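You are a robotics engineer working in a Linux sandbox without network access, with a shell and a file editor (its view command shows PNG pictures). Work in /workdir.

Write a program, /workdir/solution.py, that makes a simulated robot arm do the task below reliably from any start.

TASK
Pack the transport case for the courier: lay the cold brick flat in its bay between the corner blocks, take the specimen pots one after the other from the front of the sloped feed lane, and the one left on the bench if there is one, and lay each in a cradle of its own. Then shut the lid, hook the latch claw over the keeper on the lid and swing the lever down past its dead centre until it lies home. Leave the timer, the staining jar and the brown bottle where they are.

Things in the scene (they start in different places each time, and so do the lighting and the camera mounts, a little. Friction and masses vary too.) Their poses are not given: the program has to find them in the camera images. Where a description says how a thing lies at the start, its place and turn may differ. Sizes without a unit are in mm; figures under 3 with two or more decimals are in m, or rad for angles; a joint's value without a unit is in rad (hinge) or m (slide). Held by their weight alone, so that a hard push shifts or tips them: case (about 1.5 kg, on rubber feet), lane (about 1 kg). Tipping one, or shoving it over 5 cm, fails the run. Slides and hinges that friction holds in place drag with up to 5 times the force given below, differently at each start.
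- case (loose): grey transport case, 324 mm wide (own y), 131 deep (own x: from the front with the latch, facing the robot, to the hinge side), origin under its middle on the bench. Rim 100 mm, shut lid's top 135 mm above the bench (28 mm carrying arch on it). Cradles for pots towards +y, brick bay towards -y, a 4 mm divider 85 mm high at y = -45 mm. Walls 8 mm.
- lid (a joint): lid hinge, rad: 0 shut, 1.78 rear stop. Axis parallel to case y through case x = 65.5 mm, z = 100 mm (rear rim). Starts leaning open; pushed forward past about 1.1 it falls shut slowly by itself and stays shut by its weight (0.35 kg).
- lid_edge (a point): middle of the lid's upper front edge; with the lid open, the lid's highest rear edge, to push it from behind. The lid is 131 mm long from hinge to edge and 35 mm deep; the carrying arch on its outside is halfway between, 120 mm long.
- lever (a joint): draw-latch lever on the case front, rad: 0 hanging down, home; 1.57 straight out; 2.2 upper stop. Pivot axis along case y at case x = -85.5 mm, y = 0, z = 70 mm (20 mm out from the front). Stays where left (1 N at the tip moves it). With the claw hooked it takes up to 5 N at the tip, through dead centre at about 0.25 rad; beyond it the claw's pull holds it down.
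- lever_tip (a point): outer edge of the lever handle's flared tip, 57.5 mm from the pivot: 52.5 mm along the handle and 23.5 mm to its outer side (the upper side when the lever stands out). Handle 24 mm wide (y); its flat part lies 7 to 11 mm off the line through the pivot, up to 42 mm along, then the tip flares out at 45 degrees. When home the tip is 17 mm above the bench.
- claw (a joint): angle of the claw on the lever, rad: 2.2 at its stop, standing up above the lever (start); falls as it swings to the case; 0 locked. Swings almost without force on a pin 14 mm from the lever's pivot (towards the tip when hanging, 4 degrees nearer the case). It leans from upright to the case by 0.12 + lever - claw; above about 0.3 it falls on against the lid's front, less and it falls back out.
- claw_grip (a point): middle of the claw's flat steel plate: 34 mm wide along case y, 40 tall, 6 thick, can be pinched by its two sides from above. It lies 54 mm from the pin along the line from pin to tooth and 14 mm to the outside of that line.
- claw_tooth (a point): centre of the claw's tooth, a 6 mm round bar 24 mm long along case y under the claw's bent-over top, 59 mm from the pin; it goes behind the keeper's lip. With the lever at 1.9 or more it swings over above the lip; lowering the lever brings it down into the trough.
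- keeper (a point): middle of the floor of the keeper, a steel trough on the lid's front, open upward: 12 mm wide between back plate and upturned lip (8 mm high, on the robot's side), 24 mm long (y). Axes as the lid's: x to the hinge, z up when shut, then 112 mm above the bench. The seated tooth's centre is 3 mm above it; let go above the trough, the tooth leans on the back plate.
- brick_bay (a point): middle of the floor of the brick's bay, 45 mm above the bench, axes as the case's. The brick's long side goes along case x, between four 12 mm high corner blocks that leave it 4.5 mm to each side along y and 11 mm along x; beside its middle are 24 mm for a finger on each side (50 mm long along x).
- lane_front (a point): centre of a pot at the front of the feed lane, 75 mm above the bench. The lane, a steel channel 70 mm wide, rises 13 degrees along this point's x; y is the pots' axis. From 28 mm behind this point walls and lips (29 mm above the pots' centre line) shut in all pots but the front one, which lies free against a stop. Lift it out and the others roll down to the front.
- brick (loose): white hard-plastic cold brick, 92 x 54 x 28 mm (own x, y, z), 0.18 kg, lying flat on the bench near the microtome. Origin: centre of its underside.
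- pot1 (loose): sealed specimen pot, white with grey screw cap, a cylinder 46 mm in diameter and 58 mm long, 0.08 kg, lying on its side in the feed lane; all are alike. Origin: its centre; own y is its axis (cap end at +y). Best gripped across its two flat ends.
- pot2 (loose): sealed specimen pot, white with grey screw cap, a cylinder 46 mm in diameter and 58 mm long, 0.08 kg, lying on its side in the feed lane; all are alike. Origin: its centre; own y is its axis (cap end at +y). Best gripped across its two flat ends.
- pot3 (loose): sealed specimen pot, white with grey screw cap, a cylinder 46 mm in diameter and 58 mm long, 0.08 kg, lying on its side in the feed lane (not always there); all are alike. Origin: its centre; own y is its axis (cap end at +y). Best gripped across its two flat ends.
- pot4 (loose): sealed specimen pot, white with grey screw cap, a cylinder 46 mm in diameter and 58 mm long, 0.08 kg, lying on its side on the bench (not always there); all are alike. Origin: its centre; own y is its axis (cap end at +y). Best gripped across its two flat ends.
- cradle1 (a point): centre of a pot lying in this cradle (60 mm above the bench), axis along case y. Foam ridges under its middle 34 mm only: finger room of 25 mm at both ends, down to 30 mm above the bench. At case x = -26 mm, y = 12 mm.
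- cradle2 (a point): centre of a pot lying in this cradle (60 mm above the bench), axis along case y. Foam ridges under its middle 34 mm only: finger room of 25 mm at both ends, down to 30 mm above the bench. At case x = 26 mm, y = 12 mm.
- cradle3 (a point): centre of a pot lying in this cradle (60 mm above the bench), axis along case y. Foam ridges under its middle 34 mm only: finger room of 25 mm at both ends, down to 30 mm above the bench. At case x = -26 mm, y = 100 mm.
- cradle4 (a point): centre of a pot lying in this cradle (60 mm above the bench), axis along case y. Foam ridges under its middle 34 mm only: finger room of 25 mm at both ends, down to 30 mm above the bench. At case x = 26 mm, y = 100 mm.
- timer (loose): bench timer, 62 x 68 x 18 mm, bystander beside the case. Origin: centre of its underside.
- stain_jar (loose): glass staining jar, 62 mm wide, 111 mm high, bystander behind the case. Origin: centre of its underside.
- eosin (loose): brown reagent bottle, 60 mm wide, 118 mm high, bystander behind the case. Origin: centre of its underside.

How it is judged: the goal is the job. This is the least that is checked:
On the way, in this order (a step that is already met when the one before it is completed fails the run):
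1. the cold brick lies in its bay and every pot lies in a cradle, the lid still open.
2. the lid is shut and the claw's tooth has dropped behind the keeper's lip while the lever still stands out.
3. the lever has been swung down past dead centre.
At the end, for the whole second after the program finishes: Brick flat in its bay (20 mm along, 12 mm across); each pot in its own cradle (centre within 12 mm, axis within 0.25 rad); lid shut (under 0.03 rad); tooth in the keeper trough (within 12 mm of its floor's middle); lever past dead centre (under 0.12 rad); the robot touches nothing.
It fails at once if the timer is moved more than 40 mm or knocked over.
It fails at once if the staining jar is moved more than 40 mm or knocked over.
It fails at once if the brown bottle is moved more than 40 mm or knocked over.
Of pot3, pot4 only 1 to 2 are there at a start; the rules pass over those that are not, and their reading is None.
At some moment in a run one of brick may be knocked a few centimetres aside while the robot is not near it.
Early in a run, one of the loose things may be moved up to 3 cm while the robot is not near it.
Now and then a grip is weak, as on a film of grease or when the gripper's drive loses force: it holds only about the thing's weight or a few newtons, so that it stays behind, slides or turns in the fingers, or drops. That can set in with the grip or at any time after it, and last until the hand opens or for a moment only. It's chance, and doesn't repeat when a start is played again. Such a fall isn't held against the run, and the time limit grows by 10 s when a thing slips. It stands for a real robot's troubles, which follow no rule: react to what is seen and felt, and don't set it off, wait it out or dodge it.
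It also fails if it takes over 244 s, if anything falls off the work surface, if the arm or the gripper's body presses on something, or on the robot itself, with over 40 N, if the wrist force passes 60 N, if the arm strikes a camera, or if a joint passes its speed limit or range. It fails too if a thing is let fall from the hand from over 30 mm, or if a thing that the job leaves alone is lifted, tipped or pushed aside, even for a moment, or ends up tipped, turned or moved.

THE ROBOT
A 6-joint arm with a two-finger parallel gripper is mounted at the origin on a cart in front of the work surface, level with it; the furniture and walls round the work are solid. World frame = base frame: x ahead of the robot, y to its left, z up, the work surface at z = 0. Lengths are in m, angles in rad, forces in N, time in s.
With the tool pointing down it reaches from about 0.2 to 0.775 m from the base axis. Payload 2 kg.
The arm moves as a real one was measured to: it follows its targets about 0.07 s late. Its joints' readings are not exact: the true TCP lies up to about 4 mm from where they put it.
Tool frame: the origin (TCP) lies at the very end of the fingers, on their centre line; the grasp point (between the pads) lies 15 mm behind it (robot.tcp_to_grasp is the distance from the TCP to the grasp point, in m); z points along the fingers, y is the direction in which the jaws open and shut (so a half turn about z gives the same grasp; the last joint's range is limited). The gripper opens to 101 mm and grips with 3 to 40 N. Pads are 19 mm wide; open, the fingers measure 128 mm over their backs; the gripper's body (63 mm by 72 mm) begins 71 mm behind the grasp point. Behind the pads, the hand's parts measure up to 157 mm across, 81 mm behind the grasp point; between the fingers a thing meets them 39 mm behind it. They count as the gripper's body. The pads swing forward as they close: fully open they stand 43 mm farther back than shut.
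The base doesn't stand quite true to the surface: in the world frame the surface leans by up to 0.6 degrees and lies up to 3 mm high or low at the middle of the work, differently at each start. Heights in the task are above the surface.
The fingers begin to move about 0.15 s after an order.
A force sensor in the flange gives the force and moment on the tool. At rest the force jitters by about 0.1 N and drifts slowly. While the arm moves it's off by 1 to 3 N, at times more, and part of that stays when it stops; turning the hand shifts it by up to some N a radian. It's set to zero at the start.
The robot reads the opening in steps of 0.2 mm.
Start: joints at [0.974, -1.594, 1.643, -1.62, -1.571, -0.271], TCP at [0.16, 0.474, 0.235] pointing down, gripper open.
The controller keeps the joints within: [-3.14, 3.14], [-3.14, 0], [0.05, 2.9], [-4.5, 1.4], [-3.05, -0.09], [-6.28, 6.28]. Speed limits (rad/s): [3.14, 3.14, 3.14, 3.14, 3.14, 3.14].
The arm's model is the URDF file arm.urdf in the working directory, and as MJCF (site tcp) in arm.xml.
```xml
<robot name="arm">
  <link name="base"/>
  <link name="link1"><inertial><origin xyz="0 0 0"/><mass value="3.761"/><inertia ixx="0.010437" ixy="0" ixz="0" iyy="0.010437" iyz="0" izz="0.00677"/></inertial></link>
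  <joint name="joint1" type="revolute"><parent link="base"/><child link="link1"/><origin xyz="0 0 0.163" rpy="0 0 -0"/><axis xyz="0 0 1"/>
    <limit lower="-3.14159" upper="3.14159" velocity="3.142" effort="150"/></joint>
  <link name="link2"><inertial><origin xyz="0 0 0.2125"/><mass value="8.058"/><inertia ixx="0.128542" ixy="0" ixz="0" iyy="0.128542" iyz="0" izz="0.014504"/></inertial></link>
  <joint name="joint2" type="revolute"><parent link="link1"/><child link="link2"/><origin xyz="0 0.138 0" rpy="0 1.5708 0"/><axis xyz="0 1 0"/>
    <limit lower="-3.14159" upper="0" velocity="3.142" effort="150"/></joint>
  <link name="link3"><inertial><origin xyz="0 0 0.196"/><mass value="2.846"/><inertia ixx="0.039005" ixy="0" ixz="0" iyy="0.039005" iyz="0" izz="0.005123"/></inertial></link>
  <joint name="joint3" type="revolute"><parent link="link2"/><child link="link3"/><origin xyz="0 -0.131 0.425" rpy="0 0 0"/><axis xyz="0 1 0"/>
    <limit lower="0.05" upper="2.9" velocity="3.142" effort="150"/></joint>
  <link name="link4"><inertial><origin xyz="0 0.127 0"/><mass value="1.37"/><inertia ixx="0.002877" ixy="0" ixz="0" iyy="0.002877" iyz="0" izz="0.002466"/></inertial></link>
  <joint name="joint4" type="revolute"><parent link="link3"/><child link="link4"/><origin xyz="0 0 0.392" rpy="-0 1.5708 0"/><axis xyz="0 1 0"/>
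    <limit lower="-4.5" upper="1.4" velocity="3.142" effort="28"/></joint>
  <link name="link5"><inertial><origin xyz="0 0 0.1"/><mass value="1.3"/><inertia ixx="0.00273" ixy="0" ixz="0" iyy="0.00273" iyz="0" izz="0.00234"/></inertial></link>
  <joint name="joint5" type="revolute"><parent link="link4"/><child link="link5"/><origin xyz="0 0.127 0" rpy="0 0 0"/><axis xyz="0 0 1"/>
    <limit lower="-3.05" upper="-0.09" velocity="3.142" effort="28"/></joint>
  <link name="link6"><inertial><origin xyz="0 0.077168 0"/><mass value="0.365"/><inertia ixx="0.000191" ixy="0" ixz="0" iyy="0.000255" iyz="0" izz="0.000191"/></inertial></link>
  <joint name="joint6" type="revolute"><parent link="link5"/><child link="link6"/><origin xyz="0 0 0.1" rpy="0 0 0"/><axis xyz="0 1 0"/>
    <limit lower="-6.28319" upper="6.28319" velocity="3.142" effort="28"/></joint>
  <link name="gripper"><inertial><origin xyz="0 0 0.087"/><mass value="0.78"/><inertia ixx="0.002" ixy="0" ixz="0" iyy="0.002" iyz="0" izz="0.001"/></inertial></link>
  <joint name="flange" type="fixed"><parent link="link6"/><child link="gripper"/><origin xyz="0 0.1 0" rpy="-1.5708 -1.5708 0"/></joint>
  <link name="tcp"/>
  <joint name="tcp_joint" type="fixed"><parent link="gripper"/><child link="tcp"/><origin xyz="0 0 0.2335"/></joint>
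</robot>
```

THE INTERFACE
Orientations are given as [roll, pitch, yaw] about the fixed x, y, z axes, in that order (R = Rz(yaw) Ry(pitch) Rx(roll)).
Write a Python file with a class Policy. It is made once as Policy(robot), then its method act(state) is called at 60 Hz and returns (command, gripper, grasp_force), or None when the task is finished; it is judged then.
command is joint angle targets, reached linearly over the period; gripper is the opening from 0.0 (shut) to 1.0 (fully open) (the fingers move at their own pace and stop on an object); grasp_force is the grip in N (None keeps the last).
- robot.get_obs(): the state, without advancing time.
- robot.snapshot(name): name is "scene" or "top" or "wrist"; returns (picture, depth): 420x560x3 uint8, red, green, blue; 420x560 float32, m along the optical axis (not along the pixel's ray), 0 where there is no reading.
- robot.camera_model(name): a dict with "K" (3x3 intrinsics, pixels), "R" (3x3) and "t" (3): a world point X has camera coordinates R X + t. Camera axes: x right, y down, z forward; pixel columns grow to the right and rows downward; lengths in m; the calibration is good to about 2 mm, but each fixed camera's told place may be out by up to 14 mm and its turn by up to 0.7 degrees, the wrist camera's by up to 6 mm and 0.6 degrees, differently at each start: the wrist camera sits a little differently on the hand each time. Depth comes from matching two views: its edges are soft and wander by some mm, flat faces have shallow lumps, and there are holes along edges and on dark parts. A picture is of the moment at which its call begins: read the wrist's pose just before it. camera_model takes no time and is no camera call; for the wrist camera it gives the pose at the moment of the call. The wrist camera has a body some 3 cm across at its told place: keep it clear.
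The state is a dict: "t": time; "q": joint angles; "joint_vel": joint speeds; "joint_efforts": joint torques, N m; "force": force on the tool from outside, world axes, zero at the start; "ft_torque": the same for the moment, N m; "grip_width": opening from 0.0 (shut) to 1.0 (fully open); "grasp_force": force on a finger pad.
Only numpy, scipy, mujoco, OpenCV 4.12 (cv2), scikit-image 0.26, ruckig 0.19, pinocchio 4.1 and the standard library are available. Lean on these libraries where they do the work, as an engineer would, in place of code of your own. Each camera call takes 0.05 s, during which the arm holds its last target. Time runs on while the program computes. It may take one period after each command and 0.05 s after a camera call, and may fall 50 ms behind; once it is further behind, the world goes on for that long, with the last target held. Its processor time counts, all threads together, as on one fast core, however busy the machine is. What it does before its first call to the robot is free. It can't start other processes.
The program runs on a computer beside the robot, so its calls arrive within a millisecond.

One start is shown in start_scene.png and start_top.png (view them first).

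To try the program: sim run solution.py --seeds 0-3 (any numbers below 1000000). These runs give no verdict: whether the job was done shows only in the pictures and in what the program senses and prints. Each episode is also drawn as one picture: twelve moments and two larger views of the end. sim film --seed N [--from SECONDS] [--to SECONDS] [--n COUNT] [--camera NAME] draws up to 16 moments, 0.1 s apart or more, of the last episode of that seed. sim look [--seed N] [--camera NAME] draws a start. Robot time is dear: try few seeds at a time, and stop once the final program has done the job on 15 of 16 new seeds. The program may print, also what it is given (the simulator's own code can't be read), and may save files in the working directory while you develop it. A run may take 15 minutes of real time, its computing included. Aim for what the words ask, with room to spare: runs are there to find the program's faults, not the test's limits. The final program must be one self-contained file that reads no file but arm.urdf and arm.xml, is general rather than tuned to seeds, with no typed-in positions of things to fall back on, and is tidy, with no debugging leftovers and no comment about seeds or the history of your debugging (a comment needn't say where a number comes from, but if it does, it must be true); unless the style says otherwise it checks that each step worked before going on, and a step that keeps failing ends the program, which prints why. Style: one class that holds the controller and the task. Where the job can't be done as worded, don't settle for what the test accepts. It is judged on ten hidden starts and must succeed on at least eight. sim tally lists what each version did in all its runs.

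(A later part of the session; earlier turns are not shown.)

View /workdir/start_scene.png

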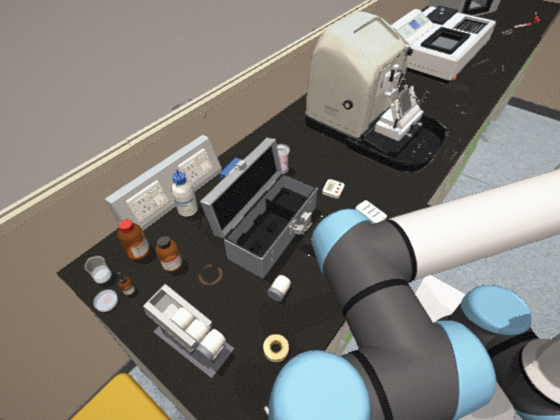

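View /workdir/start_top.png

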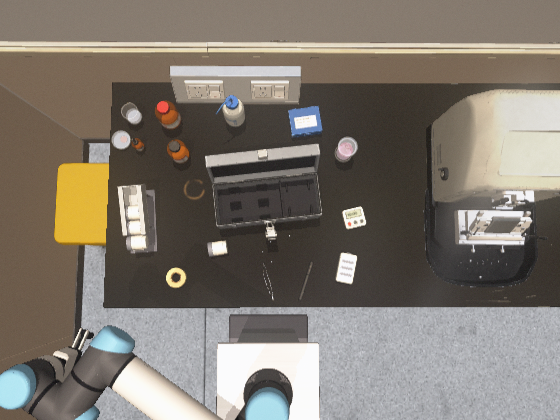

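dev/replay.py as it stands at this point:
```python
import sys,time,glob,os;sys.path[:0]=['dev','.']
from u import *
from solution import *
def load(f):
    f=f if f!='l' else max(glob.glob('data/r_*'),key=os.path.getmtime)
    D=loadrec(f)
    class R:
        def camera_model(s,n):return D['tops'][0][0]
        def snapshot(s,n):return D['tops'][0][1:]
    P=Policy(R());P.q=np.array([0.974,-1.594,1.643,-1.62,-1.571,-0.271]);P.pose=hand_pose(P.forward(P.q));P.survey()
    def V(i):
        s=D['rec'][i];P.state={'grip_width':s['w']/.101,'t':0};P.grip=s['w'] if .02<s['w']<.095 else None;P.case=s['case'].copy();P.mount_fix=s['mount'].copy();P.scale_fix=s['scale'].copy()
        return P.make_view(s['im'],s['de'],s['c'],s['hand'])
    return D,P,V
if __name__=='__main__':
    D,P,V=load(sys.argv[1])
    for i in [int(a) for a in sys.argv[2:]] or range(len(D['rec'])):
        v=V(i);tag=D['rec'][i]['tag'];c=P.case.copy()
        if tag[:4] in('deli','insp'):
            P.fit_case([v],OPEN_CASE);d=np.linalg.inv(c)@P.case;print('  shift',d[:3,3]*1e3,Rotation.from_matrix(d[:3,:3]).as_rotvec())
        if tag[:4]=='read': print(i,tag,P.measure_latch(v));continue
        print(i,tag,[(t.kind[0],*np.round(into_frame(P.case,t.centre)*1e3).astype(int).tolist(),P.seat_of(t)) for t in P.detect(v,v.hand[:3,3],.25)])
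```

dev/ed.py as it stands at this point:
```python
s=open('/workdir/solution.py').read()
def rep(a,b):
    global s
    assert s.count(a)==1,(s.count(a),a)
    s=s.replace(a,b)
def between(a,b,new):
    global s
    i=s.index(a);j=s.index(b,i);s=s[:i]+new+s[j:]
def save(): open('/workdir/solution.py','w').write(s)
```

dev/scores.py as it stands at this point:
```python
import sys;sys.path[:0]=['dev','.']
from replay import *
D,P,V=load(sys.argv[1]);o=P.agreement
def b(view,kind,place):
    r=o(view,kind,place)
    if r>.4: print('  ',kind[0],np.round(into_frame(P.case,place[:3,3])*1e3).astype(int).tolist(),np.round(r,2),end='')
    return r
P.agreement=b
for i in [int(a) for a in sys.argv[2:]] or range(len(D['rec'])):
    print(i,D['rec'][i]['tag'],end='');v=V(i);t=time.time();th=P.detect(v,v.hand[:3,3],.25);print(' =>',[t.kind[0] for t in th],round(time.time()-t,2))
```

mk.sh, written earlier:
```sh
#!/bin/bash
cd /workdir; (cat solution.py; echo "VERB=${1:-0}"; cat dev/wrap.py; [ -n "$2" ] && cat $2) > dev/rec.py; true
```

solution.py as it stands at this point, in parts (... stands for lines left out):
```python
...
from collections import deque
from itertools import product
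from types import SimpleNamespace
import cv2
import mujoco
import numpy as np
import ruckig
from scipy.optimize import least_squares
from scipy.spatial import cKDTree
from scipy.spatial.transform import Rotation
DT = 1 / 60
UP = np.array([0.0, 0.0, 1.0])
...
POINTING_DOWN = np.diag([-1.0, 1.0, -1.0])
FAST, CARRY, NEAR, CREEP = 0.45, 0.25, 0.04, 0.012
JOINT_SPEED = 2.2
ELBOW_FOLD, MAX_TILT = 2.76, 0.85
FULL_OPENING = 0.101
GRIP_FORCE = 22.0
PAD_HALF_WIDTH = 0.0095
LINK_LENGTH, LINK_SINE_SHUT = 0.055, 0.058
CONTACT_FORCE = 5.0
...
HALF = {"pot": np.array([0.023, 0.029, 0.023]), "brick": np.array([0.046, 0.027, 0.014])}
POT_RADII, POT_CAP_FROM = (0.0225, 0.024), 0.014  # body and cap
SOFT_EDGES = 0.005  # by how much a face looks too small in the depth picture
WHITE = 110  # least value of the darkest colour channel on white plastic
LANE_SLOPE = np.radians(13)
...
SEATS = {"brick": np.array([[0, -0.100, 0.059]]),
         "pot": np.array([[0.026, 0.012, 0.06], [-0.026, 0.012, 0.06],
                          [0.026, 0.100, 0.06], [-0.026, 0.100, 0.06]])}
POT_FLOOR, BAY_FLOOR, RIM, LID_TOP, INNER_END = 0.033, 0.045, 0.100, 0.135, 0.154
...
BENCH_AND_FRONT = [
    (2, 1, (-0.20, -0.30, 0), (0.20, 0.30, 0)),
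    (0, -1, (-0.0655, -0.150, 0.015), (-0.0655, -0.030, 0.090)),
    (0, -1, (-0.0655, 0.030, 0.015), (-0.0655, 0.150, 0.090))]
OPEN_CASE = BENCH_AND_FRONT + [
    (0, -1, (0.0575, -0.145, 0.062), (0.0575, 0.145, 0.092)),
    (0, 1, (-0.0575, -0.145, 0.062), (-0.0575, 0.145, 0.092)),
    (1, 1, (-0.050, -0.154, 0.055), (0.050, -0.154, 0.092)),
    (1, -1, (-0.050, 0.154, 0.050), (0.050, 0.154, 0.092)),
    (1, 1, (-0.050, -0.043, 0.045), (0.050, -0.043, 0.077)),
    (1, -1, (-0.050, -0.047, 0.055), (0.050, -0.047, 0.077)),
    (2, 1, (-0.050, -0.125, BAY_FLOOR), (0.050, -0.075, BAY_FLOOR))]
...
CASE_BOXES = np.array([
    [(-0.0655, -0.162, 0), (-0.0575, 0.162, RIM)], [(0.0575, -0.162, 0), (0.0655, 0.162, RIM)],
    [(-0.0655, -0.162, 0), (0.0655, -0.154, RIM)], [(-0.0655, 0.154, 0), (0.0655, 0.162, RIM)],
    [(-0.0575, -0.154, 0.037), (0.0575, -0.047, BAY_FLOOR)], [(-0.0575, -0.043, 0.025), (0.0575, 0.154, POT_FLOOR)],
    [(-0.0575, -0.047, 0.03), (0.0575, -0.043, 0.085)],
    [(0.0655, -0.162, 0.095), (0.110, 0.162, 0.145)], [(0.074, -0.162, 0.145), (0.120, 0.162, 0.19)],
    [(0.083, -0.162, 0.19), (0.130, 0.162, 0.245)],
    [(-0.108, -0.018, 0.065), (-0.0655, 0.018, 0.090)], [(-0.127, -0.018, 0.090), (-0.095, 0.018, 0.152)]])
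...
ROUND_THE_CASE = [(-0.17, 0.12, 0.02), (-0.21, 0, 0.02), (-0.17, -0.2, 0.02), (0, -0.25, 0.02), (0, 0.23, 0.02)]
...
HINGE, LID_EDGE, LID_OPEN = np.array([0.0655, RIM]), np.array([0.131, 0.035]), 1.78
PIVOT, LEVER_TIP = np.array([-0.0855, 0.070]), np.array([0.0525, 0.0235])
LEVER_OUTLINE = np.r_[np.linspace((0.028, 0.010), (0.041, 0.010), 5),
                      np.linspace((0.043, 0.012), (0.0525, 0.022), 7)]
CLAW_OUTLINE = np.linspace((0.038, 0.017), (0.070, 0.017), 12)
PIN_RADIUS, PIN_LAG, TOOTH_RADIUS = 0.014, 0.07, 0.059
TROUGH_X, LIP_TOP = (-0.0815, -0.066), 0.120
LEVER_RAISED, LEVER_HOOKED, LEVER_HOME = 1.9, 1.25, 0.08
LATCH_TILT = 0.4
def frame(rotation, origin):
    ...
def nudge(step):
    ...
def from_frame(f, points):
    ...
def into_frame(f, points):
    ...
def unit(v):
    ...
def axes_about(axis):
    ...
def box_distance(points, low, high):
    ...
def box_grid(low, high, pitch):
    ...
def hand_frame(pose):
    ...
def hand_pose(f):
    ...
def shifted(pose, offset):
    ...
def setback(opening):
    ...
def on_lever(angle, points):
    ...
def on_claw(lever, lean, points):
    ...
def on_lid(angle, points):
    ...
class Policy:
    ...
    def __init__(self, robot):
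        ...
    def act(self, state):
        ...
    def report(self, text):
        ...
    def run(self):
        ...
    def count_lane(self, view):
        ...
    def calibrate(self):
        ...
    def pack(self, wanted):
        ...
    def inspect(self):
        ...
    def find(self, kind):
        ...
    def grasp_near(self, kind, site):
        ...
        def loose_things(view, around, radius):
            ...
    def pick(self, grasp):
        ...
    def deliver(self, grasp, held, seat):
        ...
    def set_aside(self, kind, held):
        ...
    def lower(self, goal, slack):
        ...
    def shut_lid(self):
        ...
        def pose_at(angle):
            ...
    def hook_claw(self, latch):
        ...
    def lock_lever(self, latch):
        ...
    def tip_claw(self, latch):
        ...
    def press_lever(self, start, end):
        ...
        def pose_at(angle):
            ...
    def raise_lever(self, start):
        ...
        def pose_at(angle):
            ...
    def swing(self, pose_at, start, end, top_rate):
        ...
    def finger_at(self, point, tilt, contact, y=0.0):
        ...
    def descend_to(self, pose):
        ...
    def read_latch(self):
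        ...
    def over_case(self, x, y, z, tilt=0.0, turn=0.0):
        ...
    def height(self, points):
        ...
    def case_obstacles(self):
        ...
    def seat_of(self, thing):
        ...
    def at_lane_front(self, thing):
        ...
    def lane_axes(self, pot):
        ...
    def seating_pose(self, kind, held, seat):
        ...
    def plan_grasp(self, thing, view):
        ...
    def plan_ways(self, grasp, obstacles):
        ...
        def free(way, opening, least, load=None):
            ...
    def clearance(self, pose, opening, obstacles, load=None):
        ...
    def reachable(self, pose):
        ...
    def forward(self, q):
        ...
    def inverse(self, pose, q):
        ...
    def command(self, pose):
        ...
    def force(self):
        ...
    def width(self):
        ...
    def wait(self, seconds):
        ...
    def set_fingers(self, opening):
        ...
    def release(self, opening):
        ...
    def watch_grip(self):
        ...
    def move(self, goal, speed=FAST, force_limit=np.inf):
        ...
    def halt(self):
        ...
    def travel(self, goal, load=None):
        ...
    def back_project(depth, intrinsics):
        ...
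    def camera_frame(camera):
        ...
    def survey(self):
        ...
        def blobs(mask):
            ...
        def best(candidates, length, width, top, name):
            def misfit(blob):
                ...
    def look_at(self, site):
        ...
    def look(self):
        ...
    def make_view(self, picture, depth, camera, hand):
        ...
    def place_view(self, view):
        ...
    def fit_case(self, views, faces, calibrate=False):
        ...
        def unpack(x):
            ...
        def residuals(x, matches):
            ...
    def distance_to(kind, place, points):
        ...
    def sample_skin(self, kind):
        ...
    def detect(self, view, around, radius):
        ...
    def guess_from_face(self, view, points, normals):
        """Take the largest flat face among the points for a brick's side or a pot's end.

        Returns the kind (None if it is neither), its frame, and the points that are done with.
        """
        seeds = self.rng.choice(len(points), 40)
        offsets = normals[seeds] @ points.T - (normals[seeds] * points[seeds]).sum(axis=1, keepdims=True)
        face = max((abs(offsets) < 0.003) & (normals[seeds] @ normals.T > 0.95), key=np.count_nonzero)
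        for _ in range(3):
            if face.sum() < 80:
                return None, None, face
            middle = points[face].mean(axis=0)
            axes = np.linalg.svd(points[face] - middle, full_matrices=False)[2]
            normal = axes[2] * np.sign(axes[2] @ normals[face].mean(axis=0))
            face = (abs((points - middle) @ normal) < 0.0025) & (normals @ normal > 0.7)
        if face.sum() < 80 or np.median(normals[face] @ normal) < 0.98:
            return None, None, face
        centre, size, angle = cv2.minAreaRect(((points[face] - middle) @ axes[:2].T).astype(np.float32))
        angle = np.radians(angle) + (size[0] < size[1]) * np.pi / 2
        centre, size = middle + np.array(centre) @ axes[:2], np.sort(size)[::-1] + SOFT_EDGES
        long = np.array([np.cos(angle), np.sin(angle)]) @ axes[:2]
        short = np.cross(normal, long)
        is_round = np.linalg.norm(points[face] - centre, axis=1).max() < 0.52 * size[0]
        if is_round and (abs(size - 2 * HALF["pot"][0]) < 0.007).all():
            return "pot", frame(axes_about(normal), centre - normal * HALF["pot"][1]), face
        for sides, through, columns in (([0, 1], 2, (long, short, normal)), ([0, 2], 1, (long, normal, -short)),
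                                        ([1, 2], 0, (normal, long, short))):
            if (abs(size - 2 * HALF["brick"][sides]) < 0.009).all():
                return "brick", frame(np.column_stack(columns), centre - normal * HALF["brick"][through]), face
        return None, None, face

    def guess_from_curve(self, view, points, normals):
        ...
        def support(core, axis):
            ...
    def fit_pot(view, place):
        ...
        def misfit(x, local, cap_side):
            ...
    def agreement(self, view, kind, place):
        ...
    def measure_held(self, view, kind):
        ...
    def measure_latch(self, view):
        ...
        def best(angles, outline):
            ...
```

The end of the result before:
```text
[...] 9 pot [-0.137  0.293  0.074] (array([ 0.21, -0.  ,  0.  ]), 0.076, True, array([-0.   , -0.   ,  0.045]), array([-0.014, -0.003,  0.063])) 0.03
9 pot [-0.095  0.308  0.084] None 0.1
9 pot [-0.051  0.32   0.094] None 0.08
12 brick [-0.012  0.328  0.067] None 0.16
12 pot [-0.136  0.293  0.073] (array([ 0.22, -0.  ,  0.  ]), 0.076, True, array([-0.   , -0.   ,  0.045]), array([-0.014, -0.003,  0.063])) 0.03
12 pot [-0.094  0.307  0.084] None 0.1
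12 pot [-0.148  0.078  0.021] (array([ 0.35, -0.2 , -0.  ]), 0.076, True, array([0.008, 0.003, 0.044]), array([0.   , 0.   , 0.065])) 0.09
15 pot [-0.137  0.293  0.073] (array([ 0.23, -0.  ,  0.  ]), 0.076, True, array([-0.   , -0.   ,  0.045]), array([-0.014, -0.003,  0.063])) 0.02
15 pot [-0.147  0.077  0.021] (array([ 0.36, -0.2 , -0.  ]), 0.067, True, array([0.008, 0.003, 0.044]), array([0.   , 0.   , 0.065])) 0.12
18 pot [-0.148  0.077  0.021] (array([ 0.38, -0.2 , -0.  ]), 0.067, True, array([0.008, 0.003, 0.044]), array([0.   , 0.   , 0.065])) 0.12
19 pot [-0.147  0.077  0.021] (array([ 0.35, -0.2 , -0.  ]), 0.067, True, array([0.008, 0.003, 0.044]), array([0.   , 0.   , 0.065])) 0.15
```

```bash
cd /workdir; python3 - <<'E'
import sys;sys.path[:0]=['dev','.']
from replay import *
import solution
D,P,V=load('data/r_2203651.pkl')
o=cv2.minAreaRect
def m(p):
    r=o(p);print('   rect',np.round(np.array(r[1])*1e3+5),len(p),'rmax',round(float(np.linalg.norm(p-r[0],axis=1).max()*1e3),1));return r
cv2.minAreaRect=m
a=P.agreement
def b(v,k,p):
    r=a(v,k,p);print('   ',k,np.round(into_frame(P.case,p[:3,3])*1e3),np.round(p[:3,1],2),round(r,2));return r
P.agreement=b
for i,c in ((29,(-.11,-.03,.03)),(35,(-.092,-.029,.03)),(31,(-.092,-.029,.03)),(36,(-.092,-.029,.03))):
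    print(i);v=V(i);P.detect(v,from_frame(P.case,c),.04)
E
```

```text
29
    pot [-109.  -29.   23.] [ 0.24 -0.36  0.9 ] 0
    pot [-106.  -32.   23.] [-0.17  0.21  0.96] 0
    pot [-107.  -32.   22.] [-0.16  0.19  0.97] 0
    pot [-117.  -38.   20.] [0.84 0.5  0.21] 0
   rect [38. 41.] 1116 rmax 20.1
35
    pot [-94. -30.  36.] [ 0.89 -0.46 -0.  ] 0
   rect [37. 41.] 369 rmax 19.5
31
    pot [-92. -31.  36.] [0.84 0.54 0.  ] 0
   rect [42. 31.] 298 rmax 20.5
36
    pot [-93. -28.  36.] [ 0.06 -1.   -0.01] 0
    pot [-92. -28.  27.] [0.06 0.1  0.99] 0.67
    pot [-97. -31.  35.] [-0.55  0.84 -0.03] 0
   rect [33. 44.] 225 rmax 20.7
```

```bash
cd /workdir; cat > dev/ed11.py <<'E'
from ed import *
rep('''(abs(size - 2 * HALF["pot"][0]) < 0.007).all()''','''((size > 0.033) & (size < 0.052)).all()''')
rep('''< 0.52 * size[0]''','''< 0.53 * size[0]''')
save()
E
python3 dev/ed11.py; python3 dev/scores.py data/r_2203651.pkl 29 31 35 37; python3 dev/scores.py data/r_2199663.pkl | cut -c1-220
cat > dev/up.py <<'E'

_U=Policy
class Policy(_U):
    """dev: stand the bench pot upright on the spare place; then unhook test on the latch"""
    did=False
    def plan_grasp(s,thing,view):
        g=super().plan_grasp(thing,view)
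        if g and not s.did and thing.kind=='pot' and s.height(thing.centre)<.03:
            s.did=True;y=unit(thing.frame[:3,1]*(1,1,0));y*=np.sign(y[0])
            z=-UP*np.cos(.78)+y*np.sin(.78);j=np.cross(UP,y)
            g.pose=hand_pose(frame(np.column_stack([np.cross(j,z),j,z]),thing.centre+z*(.008+setback(.046))))
            g.width=.046;g.opening=.064;g.direct=False;g.way_in=-.045*z;g.way_out=.065*UP;s.stand=True
        return g
    def set_aside(s,kind,held):
        if getattr(s,'stand',0):
            s.stand=0;c=s.spare.place+(.029-s.height(s.spare.place))*UP
            top=held[:3,1]*-np.sign(held[2,1]);lv=Rotation.align_vectors([UP],[POINTING_DOWN@top])[0]
            R=lv.as_matrix()@POINTING_DOWN;goal=hand_pose(frame(R,c-R@held[:3,3]))
            yield from s.travel(shifted(goal,.06*UP),load=(kind,held));yield from s.lower(goal,np.inf);print('  ** stood upright')
            s.lost_at=c
        else: yield from super().set_aside(kind,held)
    def hook_claw(s,latch):
        if LEV:
            yield from s.descend_to(s.finger_at(on_claw(latch.lever,latch.lean,(.074,.004)),0,(-.0095-.022,.008)))
            yield from s.move(shifted(s.pose,-.035*s.case[:3,0]),.02,15)
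            yield from s.move(shifted(s.pose,.03*UP),.2)
            latch=yield from s.read_latch();print('  ** lever pulled down')
        return (yield from super().hook_claw(latch))
E
(echo 'LEV=1'; cat dev/up.py) > dev/i1.py; dev/mk.sh 0 dev/i1.py; cp dev/rec.py dev/recA.py
(echo 'INJ={1:"y<0.19",3:"up>0.055",5:"y<0.11 and y>-0.05 and x>-0.06 and z>0.12"}'; cat dev/inj.py) > dev/i1.py; dev/mk.sh 0 dev/i1.py; cp dev/rec.py dev/recB.py
sim run dev/recA.py --seeds 2 > a.log & sim run dev/recB.py --seeds 4 > b.log; wait; cat a.log b.log | grep -v "held (\|contact.*0.012$"
```

```text
29 pick 89.5   p [-102, -25, 25] 0.88 => ['p'] 0.1
31 look_at 95.1   b [0, -97, 59] 0.9   p [27, 12, 58] 0.67 => ['b', 'p'] 0.18
35 look_at 103.8   p [-93, -29, 29] 0.8   b [-1, -98, 59] 0.94 => ['b', 'p'] 0.18
37 look_at 105.9   p [-95, -31, 28] 0.65   b [2, -97, 59] 0.94   p [27, 12, 58] 0.67 => ['b', 'p', 'p'] 0.13
0 look_at 2.0   p [-142, 121, 26] 0.82   p [-84, 276, 77] 0.87   p [-39, 270, 88] 0.73   p [6, 265, 98] 0.67 => ['p', 'p', 'p', 'p'] 0.22
1 look_at 3.2   p [-141, 121, 25] 0.86   p [-82, 273, 76] 0.88 => ['p', 'p'] 0.1
2 look_at 5.1   b [-224, -325, 18] 0.92 => ['b'] 0.1
3 calibrate 8.6   p [-144, 129, 26] 0.81 => ['p'] 0.13
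4 calibrate 10.2   p [-144, 122, 25] 0.8 => ['p'] 0.04
5 calibrate 11.9   p [-137, 122, 25] 0.75   p [-83, 272, 76] 0.54 => ['p'] 0.12
6 calibrate 13.0   p [-130, 118, 25] 0.56 => [] 0.14
7 look_at 18.8   b [-234, -301, 14] 0.94 => ['b'] 0.09
8 deliver 26.5   p [-1, -88, 125] 0.46   p [-1, -110, 125] 0.42   b [-1, -99, 133] 0.91   p [128, -293, 54] 0.49   p [128, -293, 55] 0.48 => ['b'] 0.15
9 inspect 31.9   p [-139, 138, 22] 0.4   b [0, -97, 59] 0.92 => ['b'] 0.07
10 look_at 33.3   p [-149, 144, 21] 0.82   p [-93, 299, 73] 0.84   p [-48, 295, 83] 0.66   p [-3, 290, 94] 0.67 => ['p', 'p', 'p', 'p'] 0.12
11 deliver 40.3   b [-11, -104, 59] 0.92   p [26, 12, 142] 0.83 => ['b', 'p'] 0.1
12 inspect 45.8   b [-11, -103, 59] 0.9   p [26, 13, 59] 0.79 => ['b', 'p'] 0.11
13 look_at 47.4   p [-149, 145, 21] 0.78   p [-93, 299, 73] 0.83   p [-49, 296, 83] 0.64   b [35, 286, 67] 0.89 => ['b', 'p', 'p', 'p'] 0.11
14 deliver 54.3   p [-141, 140, 21] 0.52   b [-7, -103, 59] 0.85   p [-26, 12, 143] 0.83 => ['b', 'p'] 0.08
15 inspect 59.5   b [-11, -104, 59] 0.9   p [-26, 13, 59] 0.91   p [26, 13, 59] 0.82 => ['p', 'b', 'p'] 0.09
16 look_at 61.1   p [-149, 145, 21] 0.84   p [-93, 299, 73] 0.83 => ['p', 'p'] 0.11
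17 deliver 67.7   p [-25, 12, 59] 0.88   p [28, 13, 59] 0.89   p [26, 97, 142] 0.85 => ['p', 'p', 'p'] 0.16
18 inspect 73.3   b [-11, -103, 60] 0.92   p [-26, 12, 59] 0.94   p [26, 13, 59] 0.81   p [27, 96, 59] 0.84 => ['p', 'b', 'p', 'p'] 0.11
19 look_at 74.8   p [-149, 145, 21] 0.78   p [29, 100, 59] 0.68 => ['p', 'p'] 0.12
20 look_at 75.9   p [-149, 145, 21] 0.83   p [29, 99, 59] 0.48 => ['p'] 0.11
21 deliver 83.5   p [-25, 13, 58] 0.78   p [-26, 97, 142] 0.87   p [28, 5, 59] 0.54 => ['p', 'p'] 0.18
22 inspect 89.0   b [-11, -105, 59] 0.89   p [-26, 12, 59] 0.94   p [-26, 96, 58] 0.85   p [26, 12, 59] 0.79   p [27, 96, 59] 0.82 => ['p', 'b', 'p', 'p', 'p'] 0.14
23 read_latch 97.1   p [-43, -91, 114] 0.48   p [-43, -81, 113] 0.48   p [-42, 113, 113] 0.46   b [-37, 112, 118] 0.98 => ['b'] 0.15
24 read_latch 102.6   p [-43, -83, 115] 0.49   p [-43, -106, 112] 0.5   p [-43, 112, 115] 0.47   p [-43, 111, 112] 0.51   b [-38, 112, 119] 0.95 => ['b'] 0.18
25 read_latch 109.6   p [-43, -88, 114] 0.53   p [-43, -84, 114] 0.52   p [-43, 112, 114] 0.47   b [-38, 112, 119] 0.95 => ['b'] 0.19
26 read_latch 117.0   p [-43, -88, 115] 0.46   p [-43, -69, 111] 0.44   p [-43, 113, 114] 0.44   b [-38, 113, 119] 0.99 => ['b'] 0.16
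seed 2: ran (111.42 s, 1.49 s of it while the program computed)
  peaks (forces smoothed over 0.04 s; joint_speed as a share of its limit): {'wrist_N': 11.58, 'joint_speed': 0.7}
  printed:
       case [ 0.559 -0.067  0.001] -0.091 [0.9985 0.9985 0.9966]
      14.6 s  wrist camera corrected by [-2.7 -4.  -1.9] mm
      14.6 s  pots: 2 in the lane, 1 on the bench
        pick brick [-0.142 -0.252  0.014] [-0.49 -0.    0.  ] 0.072 True
        inspect 29.8 [('b', 1, -97, 59)]
      29.8 s  seated: 1 brick, 0 pots; lying wrong in the case: 0
        pick pot [-0.15   0.446  0.073] [ 0.12 -0.    0.  ] 0.076 True
        inspect 45.2 [('b', 11, -104, 59), ('p', 27, 12, 59)]
      45.2 s  seated: 1 brick, 1 pots; lying wrong in the case: 0
        pick pot [-0.149  0.447  0.074] [ 0.12 -0.    0.  ] 0.076 True
        inspect 60.1 [('b', 11, -103, 59), ('p', -25, 12, 59), ('p', 27, 12, 59)]
      60.1 s  seated: 1 brick, 2 pots; lying wrong in the case: 0
        pick pot [-0.144  0.232  0.021] [ 0.57 -0.    0.  ] 0.076 True
        inspect 76.6 [('b', 11, -103, 59), ('p', 27, 96, 59), ('p', -25, 12, 59), ('p', 27, 12, 58)]
      76.6 s  seated: 1 brick, 3 pots; lying wrong in the case: 0
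      76.6 s  all is packed
      84.7 s  lid shut, lever 2.08 rad, tooth at [-95. 135.] mm
      90.0 s  lid shut, lever 1.88 rad, tooth at [-107.  132.] mm
      ** lever pulled down
      96.0 s  lid shut, lever 1.91 rad, tooth at [-72. 126.] mm
     102.8 s  lid shut, lever 1.26 rad, tooth at [-73. 118.] mm
     102.8 s  the tooth is behind the keeper's lip
     110.1 s  lid shut, lever 0.03 rad, tooth at [-77. 115.] mm
     110.1 s  done: the case is packed, shut and latched
    data/r_2208270.pkl
seed 2 drawn, picture: /workdir/pics/film_10_2.png
1 run
seed 4: ran (111.03 s, 1.75 s of it while the program computed)
  peaks (forces smoothed over 0.04 s; joint_speed as a share of its limit): {'wrist_N': 12.12, 'joint_speed': 0.7}
  printed:
       case [0.59  0.028 0.   ] -0.101 [0.9981 0.9981 0.9975]
      14.2 s  wrist camera corrected by [-1.3  2.8 -4.4] mm
      14.2 s  pots: 2 in the lane, 1 on the bench
        pick brick [-0.082 -0.315  0.014] [-0.16 -0.    0.  ] 0.072 True
        inspect 29.2 [('b', 1, -98, 59)]
      29.2 s  seated: 1 brick, 0 pots; lying wrong in the case: 0
        pick pot [-0.153  0.356  0.073] [ 0.07 -0.    0.  ] 0.076 True
      ** drop 37.0 y<0.19 [-0.075  0.189  0.16 ]
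      38.1 s  the pot has slipped from the hand
        inspect 39.7 [('b', 1, -98, 59), ('p', -25, 98, 59)]
      39.7 s  seated: 1 brick, 1 pots; lying wrong in the case: 0
        pick pot [-0.152  0.357  0.073] [ 0.05 -0.    0.  ] 0.076 True
        inspect 55.8 [('b', 2, -98, 59), ('p', -25, 99, 59), ('p', 27, 13, 59)]
      55.8 s  seated: 1 brick, 2 pots; lying wrong in the case: 0
        pick pot [-0.188  0.133  0.021] [-0.7 -0.   0. ] 0.076 True
      ** drop 63.7 up>0.055 [-0.188  0.133  0.063]
      64.8 s  the pot has slipped from the hand
        inspect 67.0 [('b', 2, -98, 59), ('p', -25, 99, 59), ('p', 27, 13, 59)]
      67.0 s  seated: 1 brick, 2 pots; lying wrong in the case: 0
        pick pot [-0.179  0.145  0.021] [-0.72 -0.    0.  ] 0.076 True
        inspect 81.6 [('b', 2, -98, 59), ('p', -25, 99, 59), ('p', 27, 13, 59), ('p', -26, 12, 59)]
      81.6 s  seated: 1 brick, 3 pots; lying wrong in the case: 0
      81.6 s  all is packed
       case shift [ 0.5  0.  -1.7] [ 0.     0.002 -0.001]
      89.7 s  lid shut, lever 1.95 rad, tooth at [-104.  133.] mm
      95.4 s  lid shut, lever 1.96 rad, tooth at [-72. 127.] mm
     102.3 s  lid shut, lever 1.28 rad, tooth at [-73. 118.] mm
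     102.3 s  the tooth is behind the keeper's lip
     109.7 s  lid shut, lever 0.03 rad, tooth at [-78. 115.] mm
     109.7 s  done: the case is packed, shut and latched
    data/r_2208381.pkl
seed 4 drawn, picture: /workdir/pics/film_11_4.png
1 run
```

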